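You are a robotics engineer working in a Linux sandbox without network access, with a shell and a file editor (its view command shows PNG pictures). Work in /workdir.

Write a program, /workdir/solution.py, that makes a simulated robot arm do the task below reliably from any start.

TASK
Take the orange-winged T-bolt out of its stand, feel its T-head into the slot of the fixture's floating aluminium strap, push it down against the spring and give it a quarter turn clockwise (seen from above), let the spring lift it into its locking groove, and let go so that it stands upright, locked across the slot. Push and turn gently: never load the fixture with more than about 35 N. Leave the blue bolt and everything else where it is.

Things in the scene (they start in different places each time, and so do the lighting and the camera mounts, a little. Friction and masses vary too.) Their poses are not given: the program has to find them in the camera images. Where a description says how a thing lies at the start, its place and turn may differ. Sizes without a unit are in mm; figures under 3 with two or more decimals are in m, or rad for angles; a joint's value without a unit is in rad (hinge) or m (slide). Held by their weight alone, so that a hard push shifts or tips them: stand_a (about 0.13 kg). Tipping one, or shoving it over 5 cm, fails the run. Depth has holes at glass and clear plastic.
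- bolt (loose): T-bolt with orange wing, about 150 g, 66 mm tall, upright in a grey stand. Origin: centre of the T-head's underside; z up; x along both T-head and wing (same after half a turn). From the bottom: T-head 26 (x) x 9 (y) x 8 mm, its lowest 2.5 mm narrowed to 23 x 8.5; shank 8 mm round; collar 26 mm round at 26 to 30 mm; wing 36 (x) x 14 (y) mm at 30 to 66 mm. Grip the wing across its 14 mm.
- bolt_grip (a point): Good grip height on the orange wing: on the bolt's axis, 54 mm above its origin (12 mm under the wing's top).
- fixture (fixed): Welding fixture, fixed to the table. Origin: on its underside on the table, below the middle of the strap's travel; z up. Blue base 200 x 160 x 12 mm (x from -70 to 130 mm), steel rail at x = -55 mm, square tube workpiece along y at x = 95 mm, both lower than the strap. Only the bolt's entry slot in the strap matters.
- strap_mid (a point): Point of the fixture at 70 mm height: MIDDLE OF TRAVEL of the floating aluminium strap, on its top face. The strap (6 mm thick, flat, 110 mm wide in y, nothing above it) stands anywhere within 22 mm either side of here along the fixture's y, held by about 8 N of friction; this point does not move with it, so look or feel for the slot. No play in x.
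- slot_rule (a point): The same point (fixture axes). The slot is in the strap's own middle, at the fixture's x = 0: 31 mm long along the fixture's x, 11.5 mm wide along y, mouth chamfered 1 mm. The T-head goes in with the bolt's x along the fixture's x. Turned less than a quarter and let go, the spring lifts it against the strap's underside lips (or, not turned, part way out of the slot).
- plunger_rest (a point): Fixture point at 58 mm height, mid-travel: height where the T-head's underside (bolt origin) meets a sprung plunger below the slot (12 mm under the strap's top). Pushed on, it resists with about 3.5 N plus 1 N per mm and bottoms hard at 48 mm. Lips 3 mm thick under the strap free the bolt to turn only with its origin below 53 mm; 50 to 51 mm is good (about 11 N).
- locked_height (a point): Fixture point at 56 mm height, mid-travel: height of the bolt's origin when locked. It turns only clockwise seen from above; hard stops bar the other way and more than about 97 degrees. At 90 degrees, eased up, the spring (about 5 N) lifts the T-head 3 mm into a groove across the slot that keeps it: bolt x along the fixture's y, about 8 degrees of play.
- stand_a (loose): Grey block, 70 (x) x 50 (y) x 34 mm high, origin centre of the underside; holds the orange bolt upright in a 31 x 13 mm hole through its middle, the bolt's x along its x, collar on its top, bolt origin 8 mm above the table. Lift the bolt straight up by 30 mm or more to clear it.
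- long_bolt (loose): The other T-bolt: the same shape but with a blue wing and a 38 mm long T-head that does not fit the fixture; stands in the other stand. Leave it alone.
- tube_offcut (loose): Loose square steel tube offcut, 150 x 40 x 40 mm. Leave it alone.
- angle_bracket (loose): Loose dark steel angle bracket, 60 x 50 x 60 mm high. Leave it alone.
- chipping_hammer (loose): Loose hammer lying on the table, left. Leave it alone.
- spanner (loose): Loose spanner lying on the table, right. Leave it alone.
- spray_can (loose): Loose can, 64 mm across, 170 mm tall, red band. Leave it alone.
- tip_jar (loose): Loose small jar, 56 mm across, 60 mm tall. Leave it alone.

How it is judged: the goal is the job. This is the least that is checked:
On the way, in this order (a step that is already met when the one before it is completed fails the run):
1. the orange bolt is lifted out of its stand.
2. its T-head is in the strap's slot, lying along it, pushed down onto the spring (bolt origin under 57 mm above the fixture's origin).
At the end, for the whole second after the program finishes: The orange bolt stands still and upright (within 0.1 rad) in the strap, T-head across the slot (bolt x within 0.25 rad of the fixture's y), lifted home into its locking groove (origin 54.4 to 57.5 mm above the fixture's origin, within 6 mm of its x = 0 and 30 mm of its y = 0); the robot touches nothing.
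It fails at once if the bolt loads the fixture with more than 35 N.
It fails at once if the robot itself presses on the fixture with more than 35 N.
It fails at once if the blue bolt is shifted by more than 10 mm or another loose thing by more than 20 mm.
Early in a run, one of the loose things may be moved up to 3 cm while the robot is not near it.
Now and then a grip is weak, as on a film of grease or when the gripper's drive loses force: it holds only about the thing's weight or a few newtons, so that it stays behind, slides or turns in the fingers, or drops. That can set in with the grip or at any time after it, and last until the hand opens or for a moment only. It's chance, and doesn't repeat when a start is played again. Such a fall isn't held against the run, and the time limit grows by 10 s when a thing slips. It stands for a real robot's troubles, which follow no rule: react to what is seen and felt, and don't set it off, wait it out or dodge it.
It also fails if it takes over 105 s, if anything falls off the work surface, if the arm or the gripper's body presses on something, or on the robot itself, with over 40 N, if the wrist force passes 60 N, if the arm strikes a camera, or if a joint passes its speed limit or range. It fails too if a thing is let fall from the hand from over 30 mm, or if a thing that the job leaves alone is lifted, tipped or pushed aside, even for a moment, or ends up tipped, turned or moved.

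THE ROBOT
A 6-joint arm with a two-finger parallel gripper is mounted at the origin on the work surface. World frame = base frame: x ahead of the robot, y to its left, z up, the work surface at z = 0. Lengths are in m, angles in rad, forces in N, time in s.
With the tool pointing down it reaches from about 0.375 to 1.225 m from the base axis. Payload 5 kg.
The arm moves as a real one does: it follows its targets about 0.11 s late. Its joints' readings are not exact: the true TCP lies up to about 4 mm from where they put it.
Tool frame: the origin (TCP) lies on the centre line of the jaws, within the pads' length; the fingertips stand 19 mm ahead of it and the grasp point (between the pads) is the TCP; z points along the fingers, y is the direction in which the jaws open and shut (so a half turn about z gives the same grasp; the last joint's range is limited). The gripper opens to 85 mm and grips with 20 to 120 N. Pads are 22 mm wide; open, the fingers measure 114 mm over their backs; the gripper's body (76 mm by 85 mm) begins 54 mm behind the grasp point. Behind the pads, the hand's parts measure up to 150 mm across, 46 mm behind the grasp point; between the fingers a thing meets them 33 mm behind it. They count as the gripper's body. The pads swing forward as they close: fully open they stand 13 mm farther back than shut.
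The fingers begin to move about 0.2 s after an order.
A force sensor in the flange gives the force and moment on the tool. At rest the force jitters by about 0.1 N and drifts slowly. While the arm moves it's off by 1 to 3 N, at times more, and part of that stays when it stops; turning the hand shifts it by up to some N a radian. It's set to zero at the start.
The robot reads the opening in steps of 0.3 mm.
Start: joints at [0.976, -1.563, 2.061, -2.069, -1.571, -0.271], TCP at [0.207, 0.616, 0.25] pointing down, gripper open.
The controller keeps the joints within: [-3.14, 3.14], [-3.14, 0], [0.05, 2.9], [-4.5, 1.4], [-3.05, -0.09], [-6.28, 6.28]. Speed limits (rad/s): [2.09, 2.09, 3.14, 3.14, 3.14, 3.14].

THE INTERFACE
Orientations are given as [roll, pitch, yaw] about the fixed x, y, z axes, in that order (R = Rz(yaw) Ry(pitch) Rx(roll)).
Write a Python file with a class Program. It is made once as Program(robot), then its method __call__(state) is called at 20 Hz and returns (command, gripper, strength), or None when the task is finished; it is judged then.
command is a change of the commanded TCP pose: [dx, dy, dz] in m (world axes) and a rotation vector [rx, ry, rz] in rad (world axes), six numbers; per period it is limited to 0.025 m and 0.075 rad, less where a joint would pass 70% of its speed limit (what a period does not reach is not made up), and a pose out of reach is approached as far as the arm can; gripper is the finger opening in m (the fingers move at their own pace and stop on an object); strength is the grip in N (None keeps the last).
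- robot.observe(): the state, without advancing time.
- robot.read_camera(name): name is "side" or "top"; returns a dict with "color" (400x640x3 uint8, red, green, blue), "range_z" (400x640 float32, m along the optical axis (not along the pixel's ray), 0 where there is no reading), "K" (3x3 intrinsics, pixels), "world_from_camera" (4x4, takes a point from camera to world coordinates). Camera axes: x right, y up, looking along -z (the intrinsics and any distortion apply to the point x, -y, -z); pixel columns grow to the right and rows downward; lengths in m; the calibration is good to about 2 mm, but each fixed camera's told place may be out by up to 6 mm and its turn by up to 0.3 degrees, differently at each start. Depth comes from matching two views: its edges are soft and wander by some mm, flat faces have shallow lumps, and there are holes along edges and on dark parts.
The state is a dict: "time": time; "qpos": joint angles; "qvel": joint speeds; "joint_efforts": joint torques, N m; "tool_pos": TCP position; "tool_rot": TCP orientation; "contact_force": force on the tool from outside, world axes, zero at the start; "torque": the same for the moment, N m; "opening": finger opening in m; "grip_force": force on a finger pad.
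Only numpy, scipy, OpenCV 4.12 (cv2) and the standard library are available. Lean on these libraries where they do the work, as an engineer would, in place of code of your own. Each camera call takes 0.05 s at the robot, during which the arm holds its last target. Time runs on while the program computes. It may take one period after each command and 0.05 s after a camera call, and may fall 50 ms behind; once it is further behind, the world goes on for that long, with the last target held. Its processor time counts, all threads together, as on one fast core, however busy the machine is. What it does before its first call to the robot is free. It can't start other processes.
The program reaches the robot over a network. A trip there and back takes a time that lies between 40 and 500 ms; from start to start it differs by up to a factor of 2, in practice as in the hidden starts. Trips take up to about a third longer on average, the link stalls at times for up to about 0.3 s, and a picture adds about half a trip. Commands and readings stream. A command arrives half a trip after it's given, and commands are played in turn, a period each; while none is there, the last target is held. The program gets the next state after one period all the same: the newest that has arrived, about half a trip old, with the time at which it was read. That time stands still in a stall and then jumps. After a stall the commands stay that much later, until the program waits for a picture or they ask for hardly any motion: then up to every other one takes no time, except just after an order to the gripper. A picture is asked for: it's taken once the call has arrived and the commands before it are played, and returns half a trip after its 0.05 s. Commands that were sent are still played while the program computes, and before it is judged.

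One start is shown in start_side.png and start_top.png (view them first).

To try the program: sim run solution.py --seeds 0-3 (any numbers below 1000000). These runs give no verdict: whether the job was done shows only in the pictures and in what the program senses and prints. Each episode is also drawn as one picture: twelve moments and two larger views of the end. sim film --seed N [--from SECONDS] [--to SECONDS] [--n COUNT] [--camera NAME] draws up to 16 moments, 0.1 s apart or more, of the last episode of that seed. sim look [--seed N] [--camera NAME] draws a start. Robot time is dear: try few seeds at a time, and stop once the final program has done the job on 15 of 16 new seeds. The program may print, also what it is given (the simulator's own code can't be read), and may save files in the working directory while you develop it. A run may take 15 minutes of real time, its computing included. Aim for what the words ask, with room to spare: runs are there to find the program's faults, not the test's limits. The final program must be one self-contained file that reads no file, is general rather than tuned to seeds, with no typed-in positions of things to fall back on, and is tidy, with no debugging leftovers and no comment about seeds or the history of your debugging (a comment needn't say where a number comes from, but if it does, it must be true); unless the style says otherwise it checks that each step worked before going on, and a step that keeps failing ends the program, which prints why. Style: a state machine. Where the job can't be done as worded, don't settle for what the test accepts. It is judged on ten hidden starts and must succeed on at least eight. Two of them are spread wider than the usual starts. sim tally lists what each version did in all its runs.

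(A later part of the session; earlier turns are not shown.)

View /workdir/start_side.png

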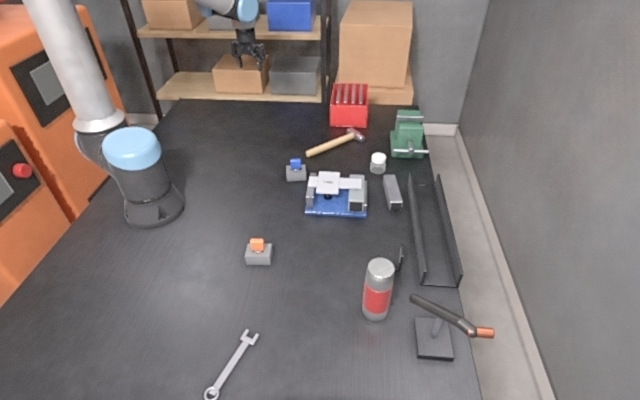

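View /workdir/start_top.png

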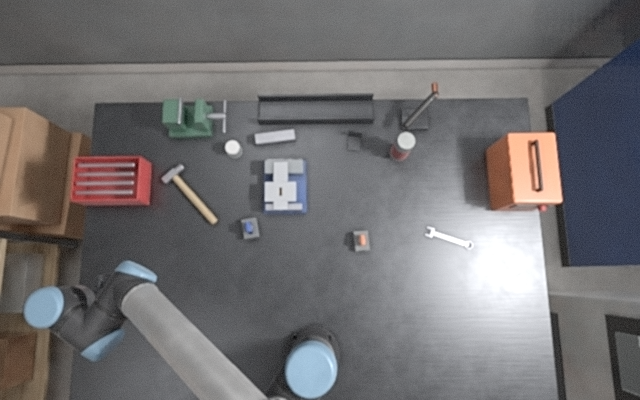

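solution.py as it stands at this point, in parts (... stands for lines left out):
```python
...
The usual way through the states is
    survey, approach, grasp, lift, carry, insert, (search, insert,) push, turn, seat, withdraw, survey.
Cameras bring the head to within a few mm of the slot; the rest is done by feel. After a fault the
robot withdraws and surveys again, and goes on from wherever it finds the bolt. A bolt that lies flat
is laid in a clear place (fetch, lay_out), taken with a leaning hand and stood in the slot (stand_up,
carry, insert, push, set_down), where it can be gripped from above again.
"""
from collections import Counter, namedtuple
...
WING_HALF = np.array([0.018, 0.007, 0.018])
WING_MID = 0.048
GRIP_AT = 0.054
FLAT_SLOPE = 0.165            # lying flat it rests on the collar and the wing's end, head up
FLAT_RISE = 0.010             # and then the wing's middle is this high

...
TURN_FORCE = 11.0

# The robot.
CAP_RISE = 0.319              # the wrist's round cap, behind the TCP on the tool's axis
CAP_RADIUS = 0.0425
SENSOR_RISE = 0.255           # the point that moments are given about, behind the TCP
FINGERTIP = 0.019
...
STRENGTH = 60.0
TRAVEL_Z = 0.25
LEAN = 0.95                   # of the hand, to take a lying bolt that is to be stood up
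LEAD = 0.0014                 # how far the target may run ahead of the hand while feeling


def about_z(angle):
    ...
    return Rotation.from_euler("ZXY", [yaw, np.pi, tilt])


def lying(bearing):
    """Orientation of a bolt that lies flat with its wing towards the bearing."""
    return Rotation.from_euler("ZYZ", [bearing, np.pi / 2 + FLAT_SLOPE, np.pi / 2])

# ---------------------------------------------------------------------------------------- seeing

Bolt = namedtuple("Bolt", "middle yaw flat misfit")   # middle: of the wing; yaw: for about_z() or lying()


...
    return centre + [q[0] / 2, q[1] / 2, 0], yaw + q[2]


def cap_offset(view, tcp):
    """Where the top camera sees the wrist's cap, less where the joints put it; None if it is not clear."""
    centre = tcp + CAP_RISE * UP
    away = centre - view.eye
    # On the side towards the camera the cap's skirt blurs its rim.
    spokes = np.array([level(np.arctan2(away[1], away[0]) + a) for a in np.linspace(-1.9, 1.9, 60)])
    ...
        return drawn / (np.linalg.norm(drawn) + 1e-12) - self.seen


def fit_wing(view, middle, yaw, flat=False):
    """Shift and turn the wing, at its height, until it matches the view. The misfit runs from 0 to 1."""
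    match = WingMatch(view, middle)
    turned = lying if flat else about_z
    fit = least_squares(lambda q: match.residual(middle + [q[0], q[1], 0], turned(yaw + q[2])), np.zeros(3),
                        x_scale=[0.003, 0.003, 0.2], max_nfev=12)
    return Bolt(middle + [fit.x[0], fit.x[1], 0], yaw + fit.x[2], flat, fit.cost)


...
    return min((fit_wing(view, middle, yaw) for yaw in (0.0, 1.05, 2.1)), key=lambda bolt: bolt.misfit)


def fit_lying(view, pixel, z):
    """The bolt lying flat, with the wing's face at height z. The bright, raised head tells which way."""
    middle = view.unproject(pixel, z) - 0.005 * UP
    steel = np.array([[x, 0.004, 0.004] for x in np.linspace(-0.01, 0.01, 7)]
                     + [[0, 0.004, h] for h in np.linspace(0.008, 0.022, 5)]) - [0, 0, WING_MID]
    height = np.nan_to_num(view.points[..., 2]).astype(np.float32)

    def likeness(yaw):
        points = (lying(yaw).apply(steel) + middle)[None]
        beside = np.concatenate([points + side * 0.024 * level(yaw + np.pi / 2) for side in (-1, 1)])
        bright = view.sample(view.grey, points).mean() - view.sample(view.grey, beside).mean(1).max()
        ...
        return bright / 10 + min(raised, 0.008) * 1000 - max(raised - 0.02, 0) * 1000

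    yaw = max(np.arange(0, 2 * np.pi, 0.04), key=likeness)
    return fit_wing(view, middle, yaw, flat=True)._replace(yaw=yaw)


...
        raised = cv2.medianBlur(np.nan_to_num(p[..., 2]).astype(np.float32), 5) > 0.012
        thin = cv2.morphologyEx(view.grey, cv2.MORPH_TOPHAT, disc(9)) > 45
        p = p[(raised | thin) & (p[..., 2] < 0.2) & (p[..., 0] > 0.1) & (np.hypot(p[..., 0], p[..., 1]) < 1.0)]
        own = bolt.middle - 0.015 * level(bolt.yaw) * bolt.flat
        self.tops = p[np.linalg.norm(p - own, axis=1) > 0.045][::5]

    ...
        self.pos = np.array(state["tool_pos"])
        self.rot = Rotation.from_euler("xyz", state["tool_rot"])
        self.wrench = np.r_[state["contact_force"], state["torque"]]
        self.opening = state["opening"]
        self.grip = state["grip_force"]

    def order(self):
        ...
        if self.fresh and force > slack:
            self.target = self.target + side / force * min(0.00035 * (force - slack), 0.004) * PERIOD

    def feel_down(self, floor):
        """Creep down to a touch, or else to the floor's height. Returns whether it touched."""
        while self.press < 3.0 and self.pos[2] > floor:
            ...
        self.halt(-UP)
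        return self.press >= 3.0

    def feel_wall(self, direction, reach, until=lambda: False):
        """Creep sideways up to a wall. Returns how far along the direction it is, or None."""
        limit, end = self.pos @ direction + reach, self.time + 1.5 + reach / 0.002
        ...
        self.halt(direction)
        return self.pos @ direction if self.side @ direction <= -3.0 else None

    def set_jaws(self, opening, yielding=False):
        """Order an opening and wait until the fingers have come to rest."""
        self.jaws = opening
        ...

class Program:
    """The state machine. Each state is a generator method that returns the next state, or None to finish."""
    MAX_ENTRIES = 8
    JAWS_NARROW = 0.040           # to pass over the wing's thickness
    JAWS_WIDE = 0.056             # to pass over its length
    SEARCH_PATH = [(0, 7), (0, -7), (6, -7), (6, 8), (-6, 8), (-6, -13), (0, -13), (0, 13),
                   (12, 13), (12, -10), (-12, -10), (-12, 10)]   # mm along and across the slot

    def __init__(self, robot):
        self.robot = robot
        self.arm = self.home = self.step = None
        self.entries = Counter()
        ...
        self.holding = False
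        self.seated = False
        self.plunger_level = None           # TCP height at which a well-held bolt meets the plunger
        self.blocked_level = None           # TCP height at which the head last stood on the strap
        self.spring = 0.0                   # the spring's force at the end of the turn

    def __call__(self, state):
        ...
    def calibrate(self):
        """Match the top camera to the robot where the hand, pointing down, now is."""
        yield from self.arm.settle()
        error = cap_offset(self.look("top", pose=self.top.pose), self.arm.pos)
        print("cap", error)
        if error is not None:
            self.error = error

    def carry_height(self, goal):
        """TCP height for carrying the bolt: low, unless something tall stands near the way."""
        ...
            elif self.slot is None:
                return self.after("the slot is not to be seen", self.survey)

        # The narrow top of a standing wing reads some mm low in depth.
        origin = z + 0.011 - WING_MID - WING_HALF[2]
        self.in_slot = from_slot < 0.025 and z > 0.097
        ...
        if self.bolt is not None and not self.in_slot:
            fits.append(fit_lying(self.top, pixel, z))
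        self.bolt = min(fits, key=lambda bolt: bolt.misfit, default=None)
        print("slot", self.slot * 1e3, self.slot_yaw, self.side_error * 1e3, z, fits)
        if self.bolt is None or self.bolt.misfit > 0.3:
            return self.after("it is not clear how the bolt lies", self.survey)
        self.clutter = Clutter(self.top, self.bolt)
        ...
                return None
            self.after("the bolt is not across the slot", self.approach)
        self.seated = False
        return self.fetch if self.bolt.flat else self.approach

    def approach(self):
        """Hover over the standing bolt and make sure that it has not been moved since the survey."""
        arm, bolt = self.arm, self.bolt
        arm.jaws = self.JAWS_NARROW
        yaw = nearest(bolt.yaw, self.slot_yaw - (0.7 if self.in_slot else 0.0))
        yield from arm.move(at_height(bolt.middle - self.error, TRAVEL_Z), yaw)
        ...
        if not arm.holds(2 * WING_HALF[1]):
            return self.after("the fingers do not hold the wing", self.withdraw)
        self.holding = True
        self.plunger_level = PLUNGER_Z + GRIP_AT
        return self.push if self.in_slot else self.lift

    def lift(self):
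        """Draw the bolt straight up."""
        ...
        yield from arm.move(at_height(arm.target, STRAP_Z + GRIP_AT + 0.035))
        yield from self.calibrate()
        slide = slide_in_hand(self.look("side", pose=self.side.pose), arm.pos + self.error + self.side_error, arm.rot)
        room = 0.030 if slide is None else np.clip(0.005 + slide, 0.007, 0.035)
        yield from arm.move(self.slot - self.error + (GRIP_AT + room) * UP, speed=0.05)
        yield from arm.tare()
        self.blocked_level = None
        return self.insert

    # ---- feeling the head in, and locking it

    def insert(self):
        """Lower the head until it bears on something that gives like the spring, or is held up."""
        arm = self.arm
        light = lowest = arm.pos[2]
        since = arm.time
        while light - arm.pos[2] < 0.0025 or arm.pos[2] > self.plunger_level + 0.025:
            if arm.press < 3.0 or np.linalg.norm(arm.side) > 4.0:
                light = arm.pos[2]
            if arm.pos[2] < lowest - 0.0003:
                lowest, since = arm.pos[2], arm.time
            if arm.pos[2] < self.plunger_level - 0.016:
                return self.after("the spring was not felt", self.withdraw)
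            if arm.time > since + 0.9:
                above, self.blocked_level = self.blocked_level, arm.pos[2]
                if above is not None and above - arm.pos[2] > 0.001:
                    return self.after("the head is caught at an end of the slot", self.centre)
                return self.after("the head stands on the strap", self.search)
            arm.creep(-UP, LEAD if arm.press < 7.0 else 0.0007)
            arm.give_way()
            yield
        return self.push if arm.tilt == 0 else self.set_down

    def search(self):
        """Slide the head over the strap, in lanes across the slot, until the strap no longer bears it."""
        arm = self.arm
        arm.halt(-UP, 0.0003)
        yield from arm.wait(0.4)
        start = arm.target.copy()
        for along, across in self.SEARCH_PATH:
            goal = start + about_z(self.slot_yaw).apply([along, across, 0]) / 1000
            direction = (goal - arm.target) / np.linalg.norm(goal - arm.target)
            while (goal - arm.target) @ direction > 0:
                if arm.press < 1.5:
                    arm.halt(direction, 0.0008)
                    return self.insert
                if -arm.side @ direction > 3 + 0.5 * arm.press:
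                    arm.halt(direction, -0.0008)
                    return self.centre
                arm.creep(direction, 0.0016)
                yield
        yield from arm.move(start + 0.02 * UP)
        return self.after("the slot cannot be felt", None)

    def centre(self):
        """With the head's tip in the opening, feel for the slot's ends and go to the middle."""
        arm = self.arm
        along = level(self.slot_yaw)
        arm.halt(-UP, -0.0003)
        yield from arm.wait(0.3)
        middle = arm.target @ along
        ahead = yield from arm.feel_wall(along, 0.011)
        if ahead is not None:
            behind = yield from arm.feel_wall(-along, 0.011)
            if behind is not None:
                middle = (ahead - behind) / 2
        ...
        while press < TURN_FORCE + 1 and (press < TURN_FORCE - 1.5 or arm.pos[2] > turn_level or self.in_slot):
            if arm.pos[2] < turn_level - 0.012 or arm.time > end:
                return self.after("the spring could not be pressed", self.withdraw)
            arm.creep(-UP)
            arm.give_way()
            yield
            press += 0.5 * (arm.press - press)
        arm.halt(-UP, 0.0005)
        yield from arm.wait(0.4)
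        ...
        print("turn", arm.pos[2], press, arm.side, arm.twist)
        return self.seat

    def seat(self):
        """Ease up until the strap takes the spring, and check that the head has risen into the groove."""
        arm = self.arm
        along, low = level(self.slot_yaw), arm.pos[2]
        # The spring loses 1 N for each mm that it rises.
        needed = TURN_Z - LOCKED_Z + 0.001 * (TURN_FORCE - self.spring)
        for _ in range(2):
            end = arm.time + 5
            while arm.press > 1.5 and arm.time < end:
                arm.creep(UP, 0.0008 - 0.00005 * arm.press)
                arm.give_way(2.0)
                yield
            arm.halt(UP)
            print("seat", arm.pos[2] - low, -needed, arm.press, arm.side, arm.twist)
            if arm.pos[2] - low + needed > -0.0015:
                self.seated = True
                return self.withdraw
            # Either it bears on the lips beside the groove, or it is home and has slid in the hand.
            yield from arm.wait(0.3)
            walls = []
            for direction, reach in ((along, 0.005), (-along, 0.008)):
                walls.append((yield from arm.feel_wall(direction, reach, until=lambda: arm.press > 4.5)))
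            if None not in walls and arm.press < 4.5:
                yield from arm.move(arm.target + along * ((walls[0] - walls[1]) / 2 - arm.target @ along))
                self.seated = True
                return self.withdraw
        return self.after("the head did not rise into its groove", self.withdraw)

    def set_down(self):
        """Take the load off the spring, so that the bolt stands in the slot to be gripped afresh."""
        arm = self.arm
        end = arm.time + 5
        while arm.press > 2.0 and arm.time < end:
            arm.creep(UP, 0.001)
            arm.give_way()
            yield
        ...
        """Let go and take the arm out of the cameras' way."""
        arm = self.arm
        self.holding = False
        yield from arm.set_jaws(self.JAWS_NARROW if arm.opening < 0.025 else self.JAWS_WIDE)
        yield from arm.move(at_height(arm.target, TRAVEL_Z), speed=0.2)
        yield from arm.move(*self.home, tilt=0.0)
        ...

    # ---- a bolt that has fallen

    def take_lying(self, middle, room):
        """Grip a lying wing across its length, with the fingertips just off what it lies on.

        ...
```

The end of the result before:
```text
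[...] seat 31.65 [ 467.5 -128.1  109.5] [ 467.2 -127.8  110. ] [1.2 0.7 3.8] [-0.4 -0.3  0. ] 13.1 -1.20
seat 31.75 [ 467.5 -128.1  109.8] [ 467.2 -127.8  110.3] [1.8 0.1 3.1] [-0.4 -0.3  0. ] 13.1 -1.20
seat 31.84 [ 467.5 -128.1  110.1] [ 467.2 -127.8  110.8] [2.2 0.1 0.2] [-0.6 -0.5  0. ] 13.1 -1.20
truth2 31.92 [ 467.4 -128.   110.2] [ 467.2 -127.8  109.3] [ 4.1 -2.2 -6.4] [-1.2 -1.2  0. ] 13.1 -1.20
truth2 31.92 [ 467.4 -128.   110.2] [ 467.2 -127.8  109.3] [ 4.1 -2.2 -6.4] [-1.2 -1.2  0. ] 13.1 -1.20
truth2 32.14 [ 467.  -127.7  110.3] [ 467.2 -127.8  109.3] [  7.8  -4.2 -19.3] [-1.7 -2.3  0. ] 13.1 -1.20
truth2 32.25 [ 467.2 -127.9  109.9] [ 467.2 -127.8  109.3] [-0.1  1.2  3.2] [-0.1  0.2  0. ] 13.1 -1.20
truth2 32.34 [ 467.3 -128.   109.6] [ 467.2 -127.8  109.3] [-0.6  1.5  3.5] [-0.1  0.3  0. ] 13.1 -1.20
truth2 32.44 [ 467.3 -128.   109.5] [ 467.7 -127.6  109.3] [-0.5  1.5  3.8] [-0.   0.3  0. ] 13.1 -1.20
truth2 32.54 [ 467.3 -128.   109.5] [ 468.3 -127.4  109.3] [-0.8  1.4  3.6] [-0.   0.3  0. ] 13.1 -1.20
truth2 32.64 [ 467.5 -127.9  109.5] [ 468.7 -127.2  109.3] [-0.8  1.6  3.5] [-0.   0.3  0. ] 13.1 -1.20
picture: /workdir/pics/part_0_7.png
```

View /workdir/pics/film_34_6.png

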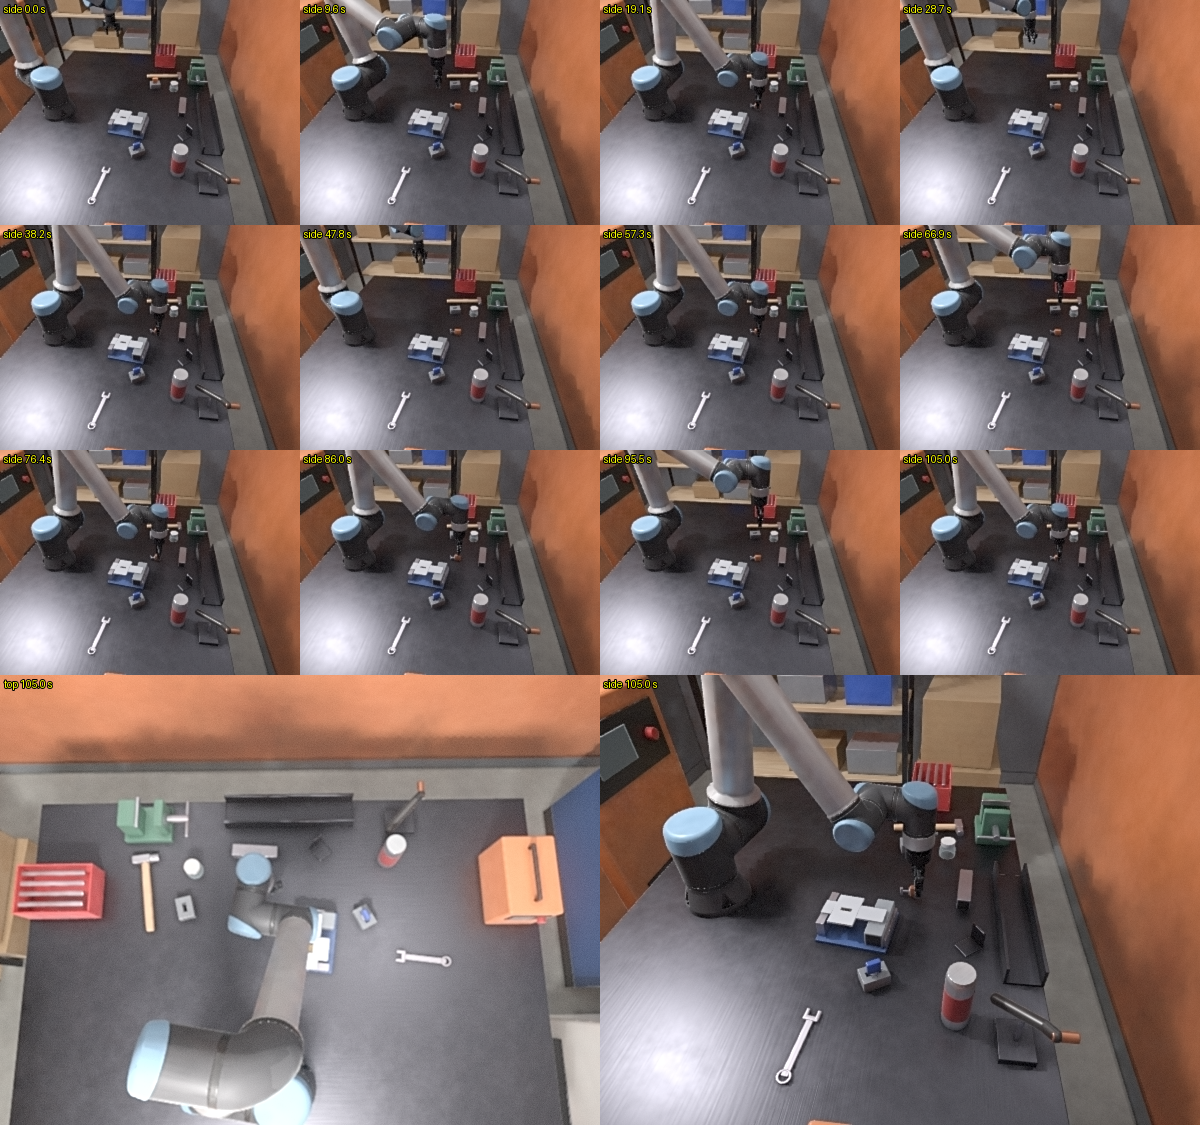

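```bash
cd /workdir; python3 - <<'E'
s=open('solution.py').read()
def rep(a,b,n=1):
    global s
    assert s.count(a)==n,(s.count(a),a)
    s=s.replace(a,b)
def between(a,b,new):
    global s
    i=s.index(a); j=s.index(b,i) if b else len(s)
    s=s[:i]+new+s[j:]
rep("A bolt that lies flat\nis laid","A bolt that has fallen\nis laid")
rep("carry, insert, push, set_down), where","insert, set_down), where")
between("FLAT_SLOPE =","\n# Heights",'''BOLT_WEIGHT = 1.5

# The ways it can lie: the slope of its axis (head up), its turn about that axis, the height of the wing's
# middle, the wing's level width, and how far above that middle the soft depth image puts the wing.
Rest = namedtuple("Rest", "slope spin rise width seen")
FLAT = Rest(0.165, np.pi / 2, 0.010, 0.036, 0.004)
ON_EDGE = Rest(0.0, 0.0, 0.018, 0.014, 0.007)
''')
rep("""CAP_RISE = 0.319              # the wrist's round cap, behind the TCP on the tool's axis
""","""CAP_PLACE = np.array([-0.0026, 0.003, 0.319])   # the wrist's round cap from the TCP, in axes that turn with joint 1
""")
rep("LEAD = 0.0014                 # how far the target may run ahead of the hand while feeling\n",
"LEAD = 0.0012                 # how far the target may run ahead of the hand while feeling with the bolt\nFINGER_LEAD = 0.00045         # and with the fingertips, which are much stiffer\n")
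between("def lying(","\n\n# -----",'''def posture(yaw, rest):
    """Orientation of a bolt: upright (rest None) with its x at the yaw, or lying with its wing towards it."""
    if rest is None:
        return about_z(yaw)
    return Rotation.from_euler("ZYZ", [yaw, np.pi / 2 + rest.slope, rest.spin])


def setback(opening):
    """How much farther back the pads stand at an opening than when shut."""
    return 0.013 * (opening / 0.085) ** 2
''')
rep('''"middle yaw flat misfit")   # middle: of the wing; yaw: for about_z() or lying()''','''"middle yaw rest misfit")   # the wing's middle, and the arguments of posture()''')
rep('''def cap_offset(view, tcp):
    """Where the top camera sees the wrist's cap, less where the joints put it; None if it is not clear."""
    centre = tcp + CAP_RISE * UP
''','''def cap_offset(view, centre):
    """Where the top camera sees the wrist's cap, less where it should be; None if it is not clear."""
''')
rep("def fit_wing(view, middle, yaw, flat=False):","def fit_wing(view, middle, yaw, rest=None):")
rep("    turned = lying if flat else about_z\n","")
rep("""turned(yaw + q[2])), np.zeros(3),
                        x_scale""","""posture(yaw + q[2], rest)),
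                        np.zeros(3), x_scale""")
rep("yaw + fit.x[2], flat, fit.cost","yaw + fit.x[2], rest, fit.cost")
between("def fit_lying(","    height = np.nan",'''def fit_lying(view, pixel, z, rest):
    """The bolt lying down, its wing seen at height z. The bright, raised head tells which way it points."""
    on_table = z - rest.seen < rest.rise + 0.006
    middle = view.unproject(pixel, (rest.rise if on_table else z - rest.seen) + 0.005) - 0.005 * UP
    steel = np.array([[x, 0, 0.004] for x in np.linspace(-0.01, 0.01, 7)]
                     + [[0, 0, h] for h in np.linspace(0.008, 0.022, 5)]) - WING_MID * UP
''')
rep("(lying(yaw).apply(steel) + middle)[None]","(posture(yaw, rest).apply(steel) + middle + 0.004 * UP)[None]")
rep("yaw, flat=True)._replace","yaw, rest)._replace")
rep("own = bolt.middle - 0.015 * level(bolt.yaw) * bolt.flat","own = bolt.middle + posture(bolt.yaw, bolt.rest).apply(-0.015 * UP)")
rep('''        self.opening = state["opening"]
''','''        self.swing = state["qpos"][0]
        self.opening = state["opening"]
''')
between("    def feel_down(","    def feel_wall",'''    def feel_down(self, floor, lead):
        """Creep down to a touch, or else to the floor's height. Returns whether it touched."""
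        while self.press < 3.0 and self.target[2] > floor:
            self.creep(-UP, lead)
            yield
        if self.press < 3.0:
            yield from self.wait(0.3)
        self.halt(-UP)
        return self.press >= 3.0

''')
between("    SEARCH_PATH =","\n    def __init__(self, robot)",'''    # Spots to try, along and across the slot, likeliest first; the head's tip cannot miss the mouth between them.
    SPOTS = sorted(((0.006 * i, 0.0033 * j) for i in range(-2, 3) for j in range(-4, 5)),
                   key=lambda spot: np.hypot(0.9 * spot[0], spot[1]))[1:37]
''')
rep("MAX_ENTRIES = 8","MAX_ENTRIES = 10")
rep("""        self.blocked_level = None           # TCP height at which the head last stood on the strap
""","""        self.slide = 0.0                    # how much lower than that the bolt may be hanging
        self.strap_level = None             # TCP height at which the head was felt on the strap
""")
rep("""        error = cap_offset(self.look("top", pose=self.top.pose), self.arm.pos)
        print("cap", error)
        if error is not None:
            self.error = error
""","""        view = self.look("top", pose=self.top.pose)
        offset = cap_offset(view, self.arm.pos + about_z(self.arm.swing).apply(CAP_PLACE))
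        print("cap", offset)
        if offset is not None:
            self.error = 0.85 * offset      # not all that the cap shows is also there at the fingertips
""")
between("        # The narrow top of a standing wing","        print(\"slot\"",'''        self.in_slot = from_slot < 0.025 and 0.102 < z < (0.13 if self.seated else 0.119)
        origin = z - ON_EDGE.seen - WING_MID
        if self.in_slot:
            fits = [fit_standing(self.top, pixel, PLUNGER_Z)]
        elif self.bolt is None:
            fits = [fit_standing(self.top, pixel, STAND_Z)]
        elif 0.045 < z < 0.08 or z > 0.102:
            fits = [fit_standing(self.top, pixel, STAND_Z if abs(origin - STAND_Z) < 0.012 else origin),
                    fit_lying(self.top, pixel, z, FLAT)]
        else:
            fits = [fit_lying(self.top, pixel, z, rest) for rest in (FLAT, ON_EDGE)]
        self.bolt = min(fits, key=lambda bolt: bolt.misfit)
''')
rep("if self.bolt is None or self.bolt.misfit > 0.3:","if self.bolt.misfit > 0.3:")
rep("self.fetch if self.bolt.flat else","self.fetch if self.bolt.rest else")
rep("""        self.plunger_level = PLUNGER_Z + GRIP_AT
        return self.push if self.in_slot else self.lift
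""","""        self.plunger_level, self.slide, self.strap_level = PLUNGER_Z + GRIP_AT, 0.005, None
        if self.in_slot:
            arm.zero[2] -= BOLT_WEIGHT
            return self.insert
        return self.lift
""")
between("        room = 0.030 if slide","    # ---- feeling the head",'''        self.slide = 0.022 if slide is None else np.clip(slide - 0.002, 0, 0.028)
        yield from arm.move(self.slot - self.error + (GRIP_AT + self.slide + 0.007) * UP, speed=0.05)
        yield from arm.tare()
        return self.insert

''')
between("    def insert(","    def push(",'''    def insert(self):
        """Lower the head until it is deep in the slot and bears on something that gives: the spring."""
        arm = self.arm
        light = lowest = arm.pos[2]
        since = arm.time
        while light - arm.pos[2] < 0.002 or arm.pos[2] > self.plunger_level + self.slide:
            if arm.press < 3.0:
                light = arm.pos[2]
            if arm.pos[2] < lowest - 0.0003:
                lowest, since = arm.pos[2], arm.time
            if arm.pos[2] < self.plunger_level - 0.016:
                return self.after("the spring was not felt", self.withdraw)
            if arm.time > since + 0.9:
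                return self.after("the head is held up", self.search)
            arm.creep(-UP, LEAD if arm.press < 7.0 else 0.0007)
            arm.give_way()
            yield
        return self.push if arm.tilt == 0 else self.set_down

    def search(self):
        """Peck at spots round about, until the strap does not bear the head."""
        arm = self.arm
        across = level(self.slot_yaw + np.pi / 2)
        arm.halt(-UP, 0.0004)
        yield from arm.wait(0.35)
        borne = (yield from arm.wait(0.15))[2] - arm.zero[2]
        start, hop = arm.target.copy(), 0.0014 * UP
        yield from arm.move(start + hop)
        yield from arm.settle(0.0003)
        if (yield from arm.feel_wall(across, 0.0033)) is not None:
            yield from arm.move(arm.target - 0.0015 * across)
            return self.after("only the head's narrow tip is in the slot", self.centre)
        for spot in self.SPOTS:
            goal = start + about_z(self.slot_yaw).apply([*spot, 0])
            yield from arm.move(at_height(arm.target, start[2]) + hop)
            yield from arm.move(goal + hop, speed=0.03)
            yield from arm.wait(0.1)
            yield from arm.move(goal)
            yield from arm.settle(0.0009)
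            yield from arm.wait(0.2)
            if (yield from arm.wait(0.1))[2] - arm.zero[2] < 0.45 * borne:
                return self.insert
        yield from arm.move(arm.target + 0.02 * UP)
        return self.after("the slot cannot be felt", None)

    def centre(self):
        """With the head's tip in the mouth, feel for the slot's ends and go to the middle."""
        arm = self.arm
        yield from arm.settle()
        yield from arm.centre_between(level(self.slot_yaw), 0.011)
        return self.insert

''')
rep("""    def set_jaws(""",'''    def centre_between(self, direction, reach, until=lambda: False):
        """Feel for walls on both sides and go half way between them. Returns whether both were there."""
        start = self.pos @ direction
        ahead = yield from self.feel_wall(direction, reach, until)
        behind = yield from self.feel_wall(-direction, reach + self.pos @ direction - start, until)
        found = ahead is not None and behind is not None
        if not until():
            middle = (ahead - behind) / 2 if found else start
            yield from self.move(self.target + direction * (middle - self.target @ direction), speed=0.02)
            yield from self.settle()
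        return found

    def set_jaws(''')
rep("        self.strap_level = None             # TCP height at which the head was felt on the strap\n","")
rep("self.plunger_level, self.slide, self.strap_level = PLUNGER_Z + GRIP_AT, 0.005, None","self.plunger_level, self.slide = PLUNGER_Z + GRIP_AT, 0.005")
rep("            arm.creep(-UP)\n            arm.give_way()\n            yield\n            press +=","            arm.creep(-UP, LEAD + 0.00002 * press)\n            arm.give_way()\n            yield\n            press +=")
between("    def seat(","    def set_down(",'''    def seat(self):
        """Ease up until the strap takes the spring, and check that the head has risen into the groove."""
        arm = self.arm
        # The spring gives 1 mm for each N, so its force tells how far below the groove's roof the head is.
        home = arm.pos[2] + LOCKED_Z - TURN_Z + 0.001 * (self.spring - TURN_FORCE)
        for _ in range(2):
            end = arm.time + 6
            while arm.press > 1.5 and arm.time < end:
                arm.creep(UP, (0.0007 if arm.pos[2] < home - 0.0015 else 0.0004) - 0.00004 * arm.press)
                arm.give_way(1.5)
                yield
            arm.halt(UP, -0.0001)
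            print("seat", arm.pos[2] - home, arm.press, arm.side, arm.twist)
            self.seated = arm.pos[2] > home - 0.0015
            if not self.seated:
                # Either it bears on the lips beside the groove, or it is home and has slid in the hand.
                yield from arm.wait(0.4)
                self.seated = yield from arm.centre_between(level(self.slot_yaw), 0.005, lambda: arm.press > 6.0)
            if self.seated:
                return self.withdraw
        return self.after("the head did not rise into its groove", self.withdraw)

''')
rep("while arm.press > 2.0 and arm.time < end:\n            arm.creep(UP, 0.001)","while arm.press > 2.5 and arm.time < end:\n            arm.creep(UP, 0.0007)")
between("    def take_lying(",None,'''    def lying_grip(self):
        """TCP place for gripping the lying wing with the pads' lowest edge under its middle."""
        arm, rest = self.arm, self.bolt.rest
        edge = arm.aim.apply([-PAD_HALF * np.sign(arm.tilt), 0, FINGERTIP - setback(rest.width)])
        return self.bolt.middle - self.error - 0.0065 * UP - edge

    def close_on_lying(self):
        yield from self.arm.settle()
        yield from self.arm.set_jaws(0.0)
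        self.holding = self.arm.holds(self.bolt.rest.width)
        return self.holding

    def fetch(self):
        """Pick the lying bolt up from above, by feel if it is not on the table or the hand has little room."""
        arm, bolt = self.arm, self.bolt
        arm.jaws = bolt.rest.width + 0.02
        yaw = nearest(bolt.yaw, np.arctan2(bolt.middle[1], bolt.middle[0]))
        yield from arm.move(at_height(bolt.middle - self.error, TRAVEL_Z), yaw)
        yield from arm.move(bolt.middle - self.error + 0.12 * UP)
        yield from self.calibrate()
        grip = self.lying_grip()
        back = arm.jaws / 2 + 0.012
        outline = arm.aim.apply([[0, side * y, z] for side in (-1, 1) for y, z in ((back, 0), (back + 0.028, -0.046))]
                                + [[side * 0.03, 0, -0.054] for side in (-1, 1)]) + grip + self.error
        room = 0.0 if bolt.middle[2] < bolt.rest.rise + 0.003 else 0.005
        while room < 0.03 and self.clutter.gap(outline + room * UP) < 0.012:
            room += 0.005
        print("fetch room", room)
        yield from arm.move(at_height(grip, arm.target[2]))
        yield from arm.move(grip + room * UP, speed=0.1)
        if room > 0:
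            yield from arm.tare()
            if (yield from arm.feel_down(grip[2], FINGER_LEAD)):
                yield from arm.move(arm.target + 0.0045 * UP)
        if not (yield from self.close_on_lying()):
            return self.after("the lying bolt could not be gripped", self.withdraw)
        return self.lay_out

    def lay_out(self):
        """Lay the bolt on the table where there is room for the leaning hand, its wing not towards the base."""
        arm, bolt = self.arm, self.bolt

        def merit(choice):
            spot, yaw = choice
            room = min(self.clutter.gap(spot - 0.01 * level(yaw)), self.clutter.hand_gap(spot, hand(yaw, -LEAN)))
            return (10 * min(room, 0.11) - np.linalg.norm(spot - bolt.middle) / 4
                    - abs(nearest(yaw - bolt.yaw, 0, 2 * np.pi)) / 40)

        spot, yaw = max(((radius * level(bearing) + bolt.rest.rise * UP, bearing + turn)
                         for radius in (0.42, 0.48, 0.54) for bearing in np.arange(-0.9, 1.0, 0.15)
                         for turn in (-1.3, -0.65, 0, 0.65, 1.3)), key=merit)
        print("lay", spot, yaw, merit((spot, yaw)))
        down = at_height(spot, spot[2] + arm.target[2] - bolt.middle[2])
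        height = max(self.carry_height(spot) - 0.03, arm.target[2] + 0.04)
        yield from arm.move(at_height(arm.target, height), speed=0.15)
        yield from arm.move(at_height(down, height), arm.yaw + nearest(yaw - bolt.yaw, 0, 2 * np.pi), speed=0.25)
        yield from arm.move(down + 0.005 * UP, speed=0.12)
        yield from arm.tare()
        yield from arm.feel_down(down[2] - 0.002, 0.0007)
        self.holding = False
        yield from arm.set_jaws(bolt.rest.width + 0.02)
        self.bolt = bolt._replace(middle=spot + self.error, yaw=yaw)
        return self.stand_up

    def stand_up(self):
        """Grip it with the hand leaning over the wing's end, and lean the other way to hang it upright over the slot."""
        arm, bolt = self.arm, self.bolt
        sense = np.sign(np.cos(arm.yaw - bolt.yaw))       # whether the tool's x points to the wing's end
        yield from arm.move(arm.target + 0.015 * UP)
        yield from arm.move(arm.target, tilt=-sense * LEAN)
        yield from arm.move(self.lying_grip(), speed=0.05)
        if not (yield from self.close_on_lying()):
            return self.after("the lying bolt could not be gripped", self.withdraw)
        origin = bolt.middle - self.error + posture(bolt.yaw, bolt.rest).apply(-WING_MID * UP)
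        arm.tip = arm.aim.apply(origin - arm.target, inverse=True)

        tilt = sense * (np.pi / 2 + bolt.rest.slope - LEAN)
        slot = self.slot - self.error

        def merit(yaw):
            inward = sense * level(yaw) @ slot / np.linalg.norm(slot)    # of the wrist's lean
            room = self.clutter.hand_gap(slot + 0.04 * UP, hand(yaw, tilt))
            return min(room, 0.12) - 0.2 * max(inward - 0.3, 0) - 0.003 * abs(yaw - arm.yaw)

        yaw = max((nearest(self.slot_yaw + bolt.rest.spin + half, arm.yaw / 2, 2 * np.pi) for half in (0, np.pi)),
                  key=merit)
        tcp = slot - hand(yaw, tilt).apply(arm.tip)
        print("standup", arm.tip, yaw, arm.yaw, tilt)
        yield from arm.move(at_height(arm.target, self.carry_height(slot)), speed=0.15)
        yield from arm.move(arm.target, tilt=0.0)
        yield from arm.move(at_height(tcp, arm.target[2]), yaw, speed=0.25)
        yield from arm.move(arm.target, tilt=tilt)
        yield from arm.move(tcp + 0.010 * UP, speed=0.08)
        yield from arm.tare()
        self.plunger_level, self.slide = tcp[2] - (STRAP_Z - PLUNGER_Z), 0.005
        return self.insert
''')
rep("""    JAWS_NARROW = 0.040           # to pass over the wing's thickness
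    JAWS_WIDE = 0.056             # to pass over its length
""","""    JAWS_OPEN = 0.040
""")
rep("arm.jaws = self.JAWS_NARROW","arm.jaws = self.JAWS_OPEN")
rep("self.JAWS_NARROW if arm.opening < 0.025 else self.JAWS_WIDE","max(self.JAWS_OPEN, arm.opening + 0.02)")
open('solution.py','w').write(s)
E
cat solution.py dev/tail.py > dev/run.py; sim run dev/run.py --seeds 16-17;  cat solution.py dev/tail.py dev/tail_drop.py > dev/run2.py; sim run dev/run2.py --seeds 6-7
```

```text
seed 16: ran (72.02 s, 0.38 s of it while the program computed)
  peaks (forces smoothed over 0.04 s; joint_speed as a share of its limit): {'wrist_N': 11.2, 'joint_speed': 0.57}
  printed:
      0.0 s  survey
    slot [573.8979  14.185   70.    ] -0.15523769398706788 [ 7.6854 -9.8483  0.    ] 0.06801293325243096 [Bolt(middle=array([ 0.4931, -0.2519,  0.056 ]), yaw=np.float64(0.7239139724263931), rest=None, misfit=np.float64(0.016621176880214385))]
      0.8 s  approach
    cap [-0.0095 -0.0042  0.    ]
    moved [-0.1262  0.4322  0.    ] 0.037059012800594426 0.02267087631960281
      6.2 s  grasp
      9.0 s  lift
      9.7 s    the bolt has left the hand
      9.7 s  withdraw
     15.0 s  survey
    slot [573.9672  14.7226  70.    ] -0.15499098095806654 [  7.7803 -10.6579   0.    ] 0.06626960106937585 [Bolt(middle=array([ 0.4935, -0.2517,  0.056 ]), yaw=np.float64(0.7557580128913697), rest=None, misfit=np.float64(0.01648442884875901)), Bolt(middle=array([ 0.4927, -0.251 ,  0.0623]), yaw=np.float64(6.2), rest=Rest(slope=0.165, spin=1.5707963267948966, rise=0.01, width=0.036, seen=0.004), misfit=np.float64(0.056340931956279705))]
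     16.2 s  approach
    cap [-0.0096 -0.0042  0.    ]
    moved [-0.2469  0.2728  0.    ] 0.03654236428872823 0.023337726963467705
     21.6 s  grasp
     24.2 s  lift
     25.2 s  carry
    cap [-0.0074 -0.0062  0.    ]
    inhand [-1.1026  2.1164 -1.0961] 0.11217279010925661
     28.5 s  insert
     36.5 s  push
    push -0.004367259822624314 9.385307679005578 [-1.158   0.1426 -0.    ]
     38.5 s    the bolt has slid in the hand
     38.5 s  set_down
     40.6 s  withdraw
     44.9 s  survey
    slot [573.9672  14.7226  70.    ] -0.15499098095806654 [  7.7803 -10.6579   0.    ] 0.11508195149170031 [Bolt(middle=array([0.5727, 0.0159, 0.106 ]), yaw=np.float64(-0.23475100774839727), rest=None, misfit=np.float64(0.022479706757470314))]
     46.2 s  approach
    cap [-0.0078 -0.0066  0.    ]
    moved [-0.1399 -0.0406  0.    ] 0.030699458502457484 0.029497436149176492
     50.4 s  grasp
     52.9 s  insert
     53.8 s  push
    push -0.001780976543389351 11.679584305452527 [-1.2866  0.3443 -0.    ]
     56.9 s  turn
    turn 0.10284805327744233 11.296572359036691 [ 0.7005  0.8694 -0.    ] 0.06169003425468353
     61.0 s  seat
    seat 0.00154067268552259 1.3674938493353355 [ 1.4237  0.3688 -0.    ] 0.05015286668857191
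     64.5 s  withdraw
     69.4 s  survey
    slot [573.9672  14.7226  70.    ] -0.15499098095806654 [  7.7803 -10.6579   0.    ] 0.11444951361979139 [Bolt(middle=array([0.5726, 0.0173, 0.106 ]), yaw=np.float64(1.4317605120920986), rest=None, misfit=np.float64(0.01467870132956489))]
    The bolt stands locked across the slot.
    /workdir/data/run_255061.pkl
seed 17: ran (31.21 s, 0.21 s of it while the program computed)
  peaks (forces smoothed over 0.04 s; joint_speed as a share of its limit): {'wrist_N': 10.87, 'joint_speed': 0.34}
  printed:
      0.0 s  survey
    slot [534.586  -47.7021  70.    ] -0.13211175878120968 [1.8489 1.686  0.    ] 0.06418112678933019 [Bolt(middle=array([0.4514, 0.3278, 0.056 ]), yaw=np.float64(0.08677955328471193), rest=None, misfit=np.float64(0.02708746850425667))]
      0.5 s  approach
    cap [-0.0027 -0.003   0.    ]
    moved [-0.0158 -0.4317  0.    ] 0.015562168389103993 0.0146224931827682
      3.5 s  grasp
      6.1 s  lift
      7.0 s  carry
    cap [-0.0056  0.001   0.    ]
    inhand [0.1799 2.4402 0.2218] 0.09042691484024812
     10.3 s  insert
     15.4 s  push
    push -2.3253880565440865e-05 10.388107526266518 [-1.4409  0.7058 -0.    ]
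     17.4 s  turn
    turn 0.10438986788760408 10.810116057882453 [-3.596   1.0368 -0.    ] 0.08299045730082494
     21.4 s  seat
    seat 0.00047019121367099237 1.284091109906989 [ 1.353  -0.1035 -0.    ] 0.037890009739933866
     23.9 s  withdraw
     28.7 s  survey
    slot [534.586  -47.7021  70.    ] -0.13211175878120968 [1.8489 1.686  0.    ] 0.10836631539789332 [Bolt(middle=array([ 0.5337, -0.0474,  0.106 ]), yaw=np.float64(1.4669590202764502), rest=None, misfit=np.float64(0.015982760413006242))]
    The bolt stands locked across the slot.
    /workdir/data/run_272430.pkl
seed 16 drawn, picture: /workdir/pics/film_36_16.png
seed 17 drawn, picture: /workdir/pics/film_36_17.png
2 run
seed 6: ran (73.46 s, 0.44 s of it while the program computed)
  peaks (forces smoothed over 0.04 s; joint_speed as a share of its limit): {'wrist_N': 19.08, 'joint_speed': 0.58}
  printed:
      0.0 s  survey
    slot [420.0043 -82.2932  70.    ] -0.11822944913708339 [0.5811 5.6197 0.    ] 0.061062336696255715 [Bolt(middle=array([0.5598, 0.3298, 0.056 ]), yaw=np.float64(0.19868406410764064), rest=None, misfit=np.float64(0.012328630059006676))]
      0.6 s  approach
    cap [-0.0076 -0.0005  0.    ]
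    moved [ 0.3579 -1.6263  0.    ] 0.020351554994522042 0.02329643363251608
      3.8 s  grasp
      6.3 s  lift
      7.2 s  carry
    DROP ('carry', 0.4) [0.5677 0.307  0.1588]
      8.5 s    the bolt has left the hand
      8.5 s  withdraw
     12.2 s  survey
    slot [419.9787 -82.37    70.    ] -0.11638174272941351 [0.4949 6.3388 0.    ] 0.02002689295392801 [Bolt(middle=array([0.5397, 0.1052, 0.016 ]), yaw=np.float64(3.6), rest=Rest(slope=0.165, spin=1.5707963267948966, rise=0.01, width=0.036, seen=0.004), misfit=np.float64(0.06472207518651128)), Bolt(middle=array([0.5381, 0.1044, 0.018 ]), yaw=np.float64(3.56), rest=Rest(slope=0.0, spin=0.0, rise=0.018, width=0.014, seen=0.007), misfit=np.float64(0.036487607001377695))]
     13.2 s  fetch
    cap None
    fetch room 0.0
     19.2 s  lay_out
    lay [0.4586 0.1418 0.018 ] 1.6 1.0290173922761356
     26.4 s  stand_up
    standup [0.0222 0.     0.0539] -0.11638174272941351 -1.541592653589793 -0.6207963267948966
     34.3 s  insert
     41.6 s  set_down
     42.8 s  withdraw
     47.6 s  survey
    slot [419.9787 -82.37    70.    ] -0.11638174272941351 [0.4949 6.3388 0.    ] 0.11050263894567125 [Bolt(middle=array([ 0.4224, -0.082 ,  0.106 ]), yaw=np.float64(-0.08955167015174402), rest=None, misfit=np.float64(0.025538351172179494))]
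     48.7 s  approach
    cap [-0.0044 -0.0031  0.    ]
    moved [-0.3647 -0.9841  0.    ] 0.02290162724119696 0.023412872240638313
     53.4 s  grasp
     55.8 s  insert
     56.6 s  push
    push -0.0017020963779365017 11.7771598045176 [-1.3596  0.8525 -0.    ]
     59.0 s  turn
    turn 0.10279492320747459 12.564796786851353 [-3.35   -1.3601 -0.    ] 0.14955688862881106
     63.1 s  seat
    seat 0.0004259622946698738 -0.9672701923204661 [ 1.6402 -2.5939 -0.    ] 0.13619955362951935
     66.0 s  withdraw
     71.0 s  survey
    slot [419.9787 -82.37    70.    ] -0.11638174272941351 [0.4949 6.3388 0.    ] 0.10952235570293911 [Bolt(middle=array([ 0.4225, -0.0801,  0.106 ]), yaw=np.float64(1.4794667742528433), rest=None, misfit=np.float64(0.026651045322606322))]
    The bolt stands locked across the slot.
    /workdir/data/run_263821.pkl
seed 7: stopped at 25.70 s: the arm or the gripper's body pressed on something with over 40 N (gripper body on fixture_c2) (25.7 s, 0.23 s of it while the program computed)
  peaks (forces smoothed over 0.04 s; joint_speed as a share of its limit): {'wrist_N': 40.34, 'joint_speed': 0.34}
  printed:
      0.0 s  survey
    slot [472.3847 -42.3709  70.    ] -0.2706804362506985 [1.7443 3.2974 0.    ] 0.06212025690281475 [Bolt(middle=array([ 0.5237, -0.3787,  0.056 ]), yaw=np.float64(0.23703463370171457), rest=None, misfit=np.float64(0.019278919237323035))]
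      0.9 s  approach
    cap [-0.0045 -0.0053  0.    ]
    moved [-0.1317  0.8016  0.    ] 0.026250361278188254 0.016426869370967212
      6.9 s  grasp
      9.5 s  lift
     10.5 s  carry
    DROP ('carry', 0.4) [ 0.5292 -0.3632  0.1589]
     11.8 s    the bolt has left the hand
     11.8 s  withdraw
     15.8 s  survey
    slot [472.7113 -42.0973  70.    ] -0.2694600996057175 [1.8832 2.5519 0.    ] 0.013220993621905541 [Bolt(middle=array([ 0.5379, -0.1915,  0.01  ]), yaw=np.float64(0.72), rest=Rest(slope=0.165, spin=1.5707963267948966, rise=0.01, width=0.036, seen=0.004), misfit=np.float64(0.022019073828889756)), Bolt(middle=array([ 0.537 , -0.1909,  0.018 ]), yaw=np.float64(0.72), rest=Rest(slope=0.0, spin=0.0, rise=0.018, width=0.014, seen=0.007), misfit=np.float64(0.15883661893652973))]
     17.2 s  fetch
    cap [-0.0032 -0.0048  0.    ]
    fetch room 0.005
seed 6 drawn, picture: /workdir/pics/film_38_6.png
seed 7 drawn, picture: /workdir/pics/film_38_7.png
2 run
```

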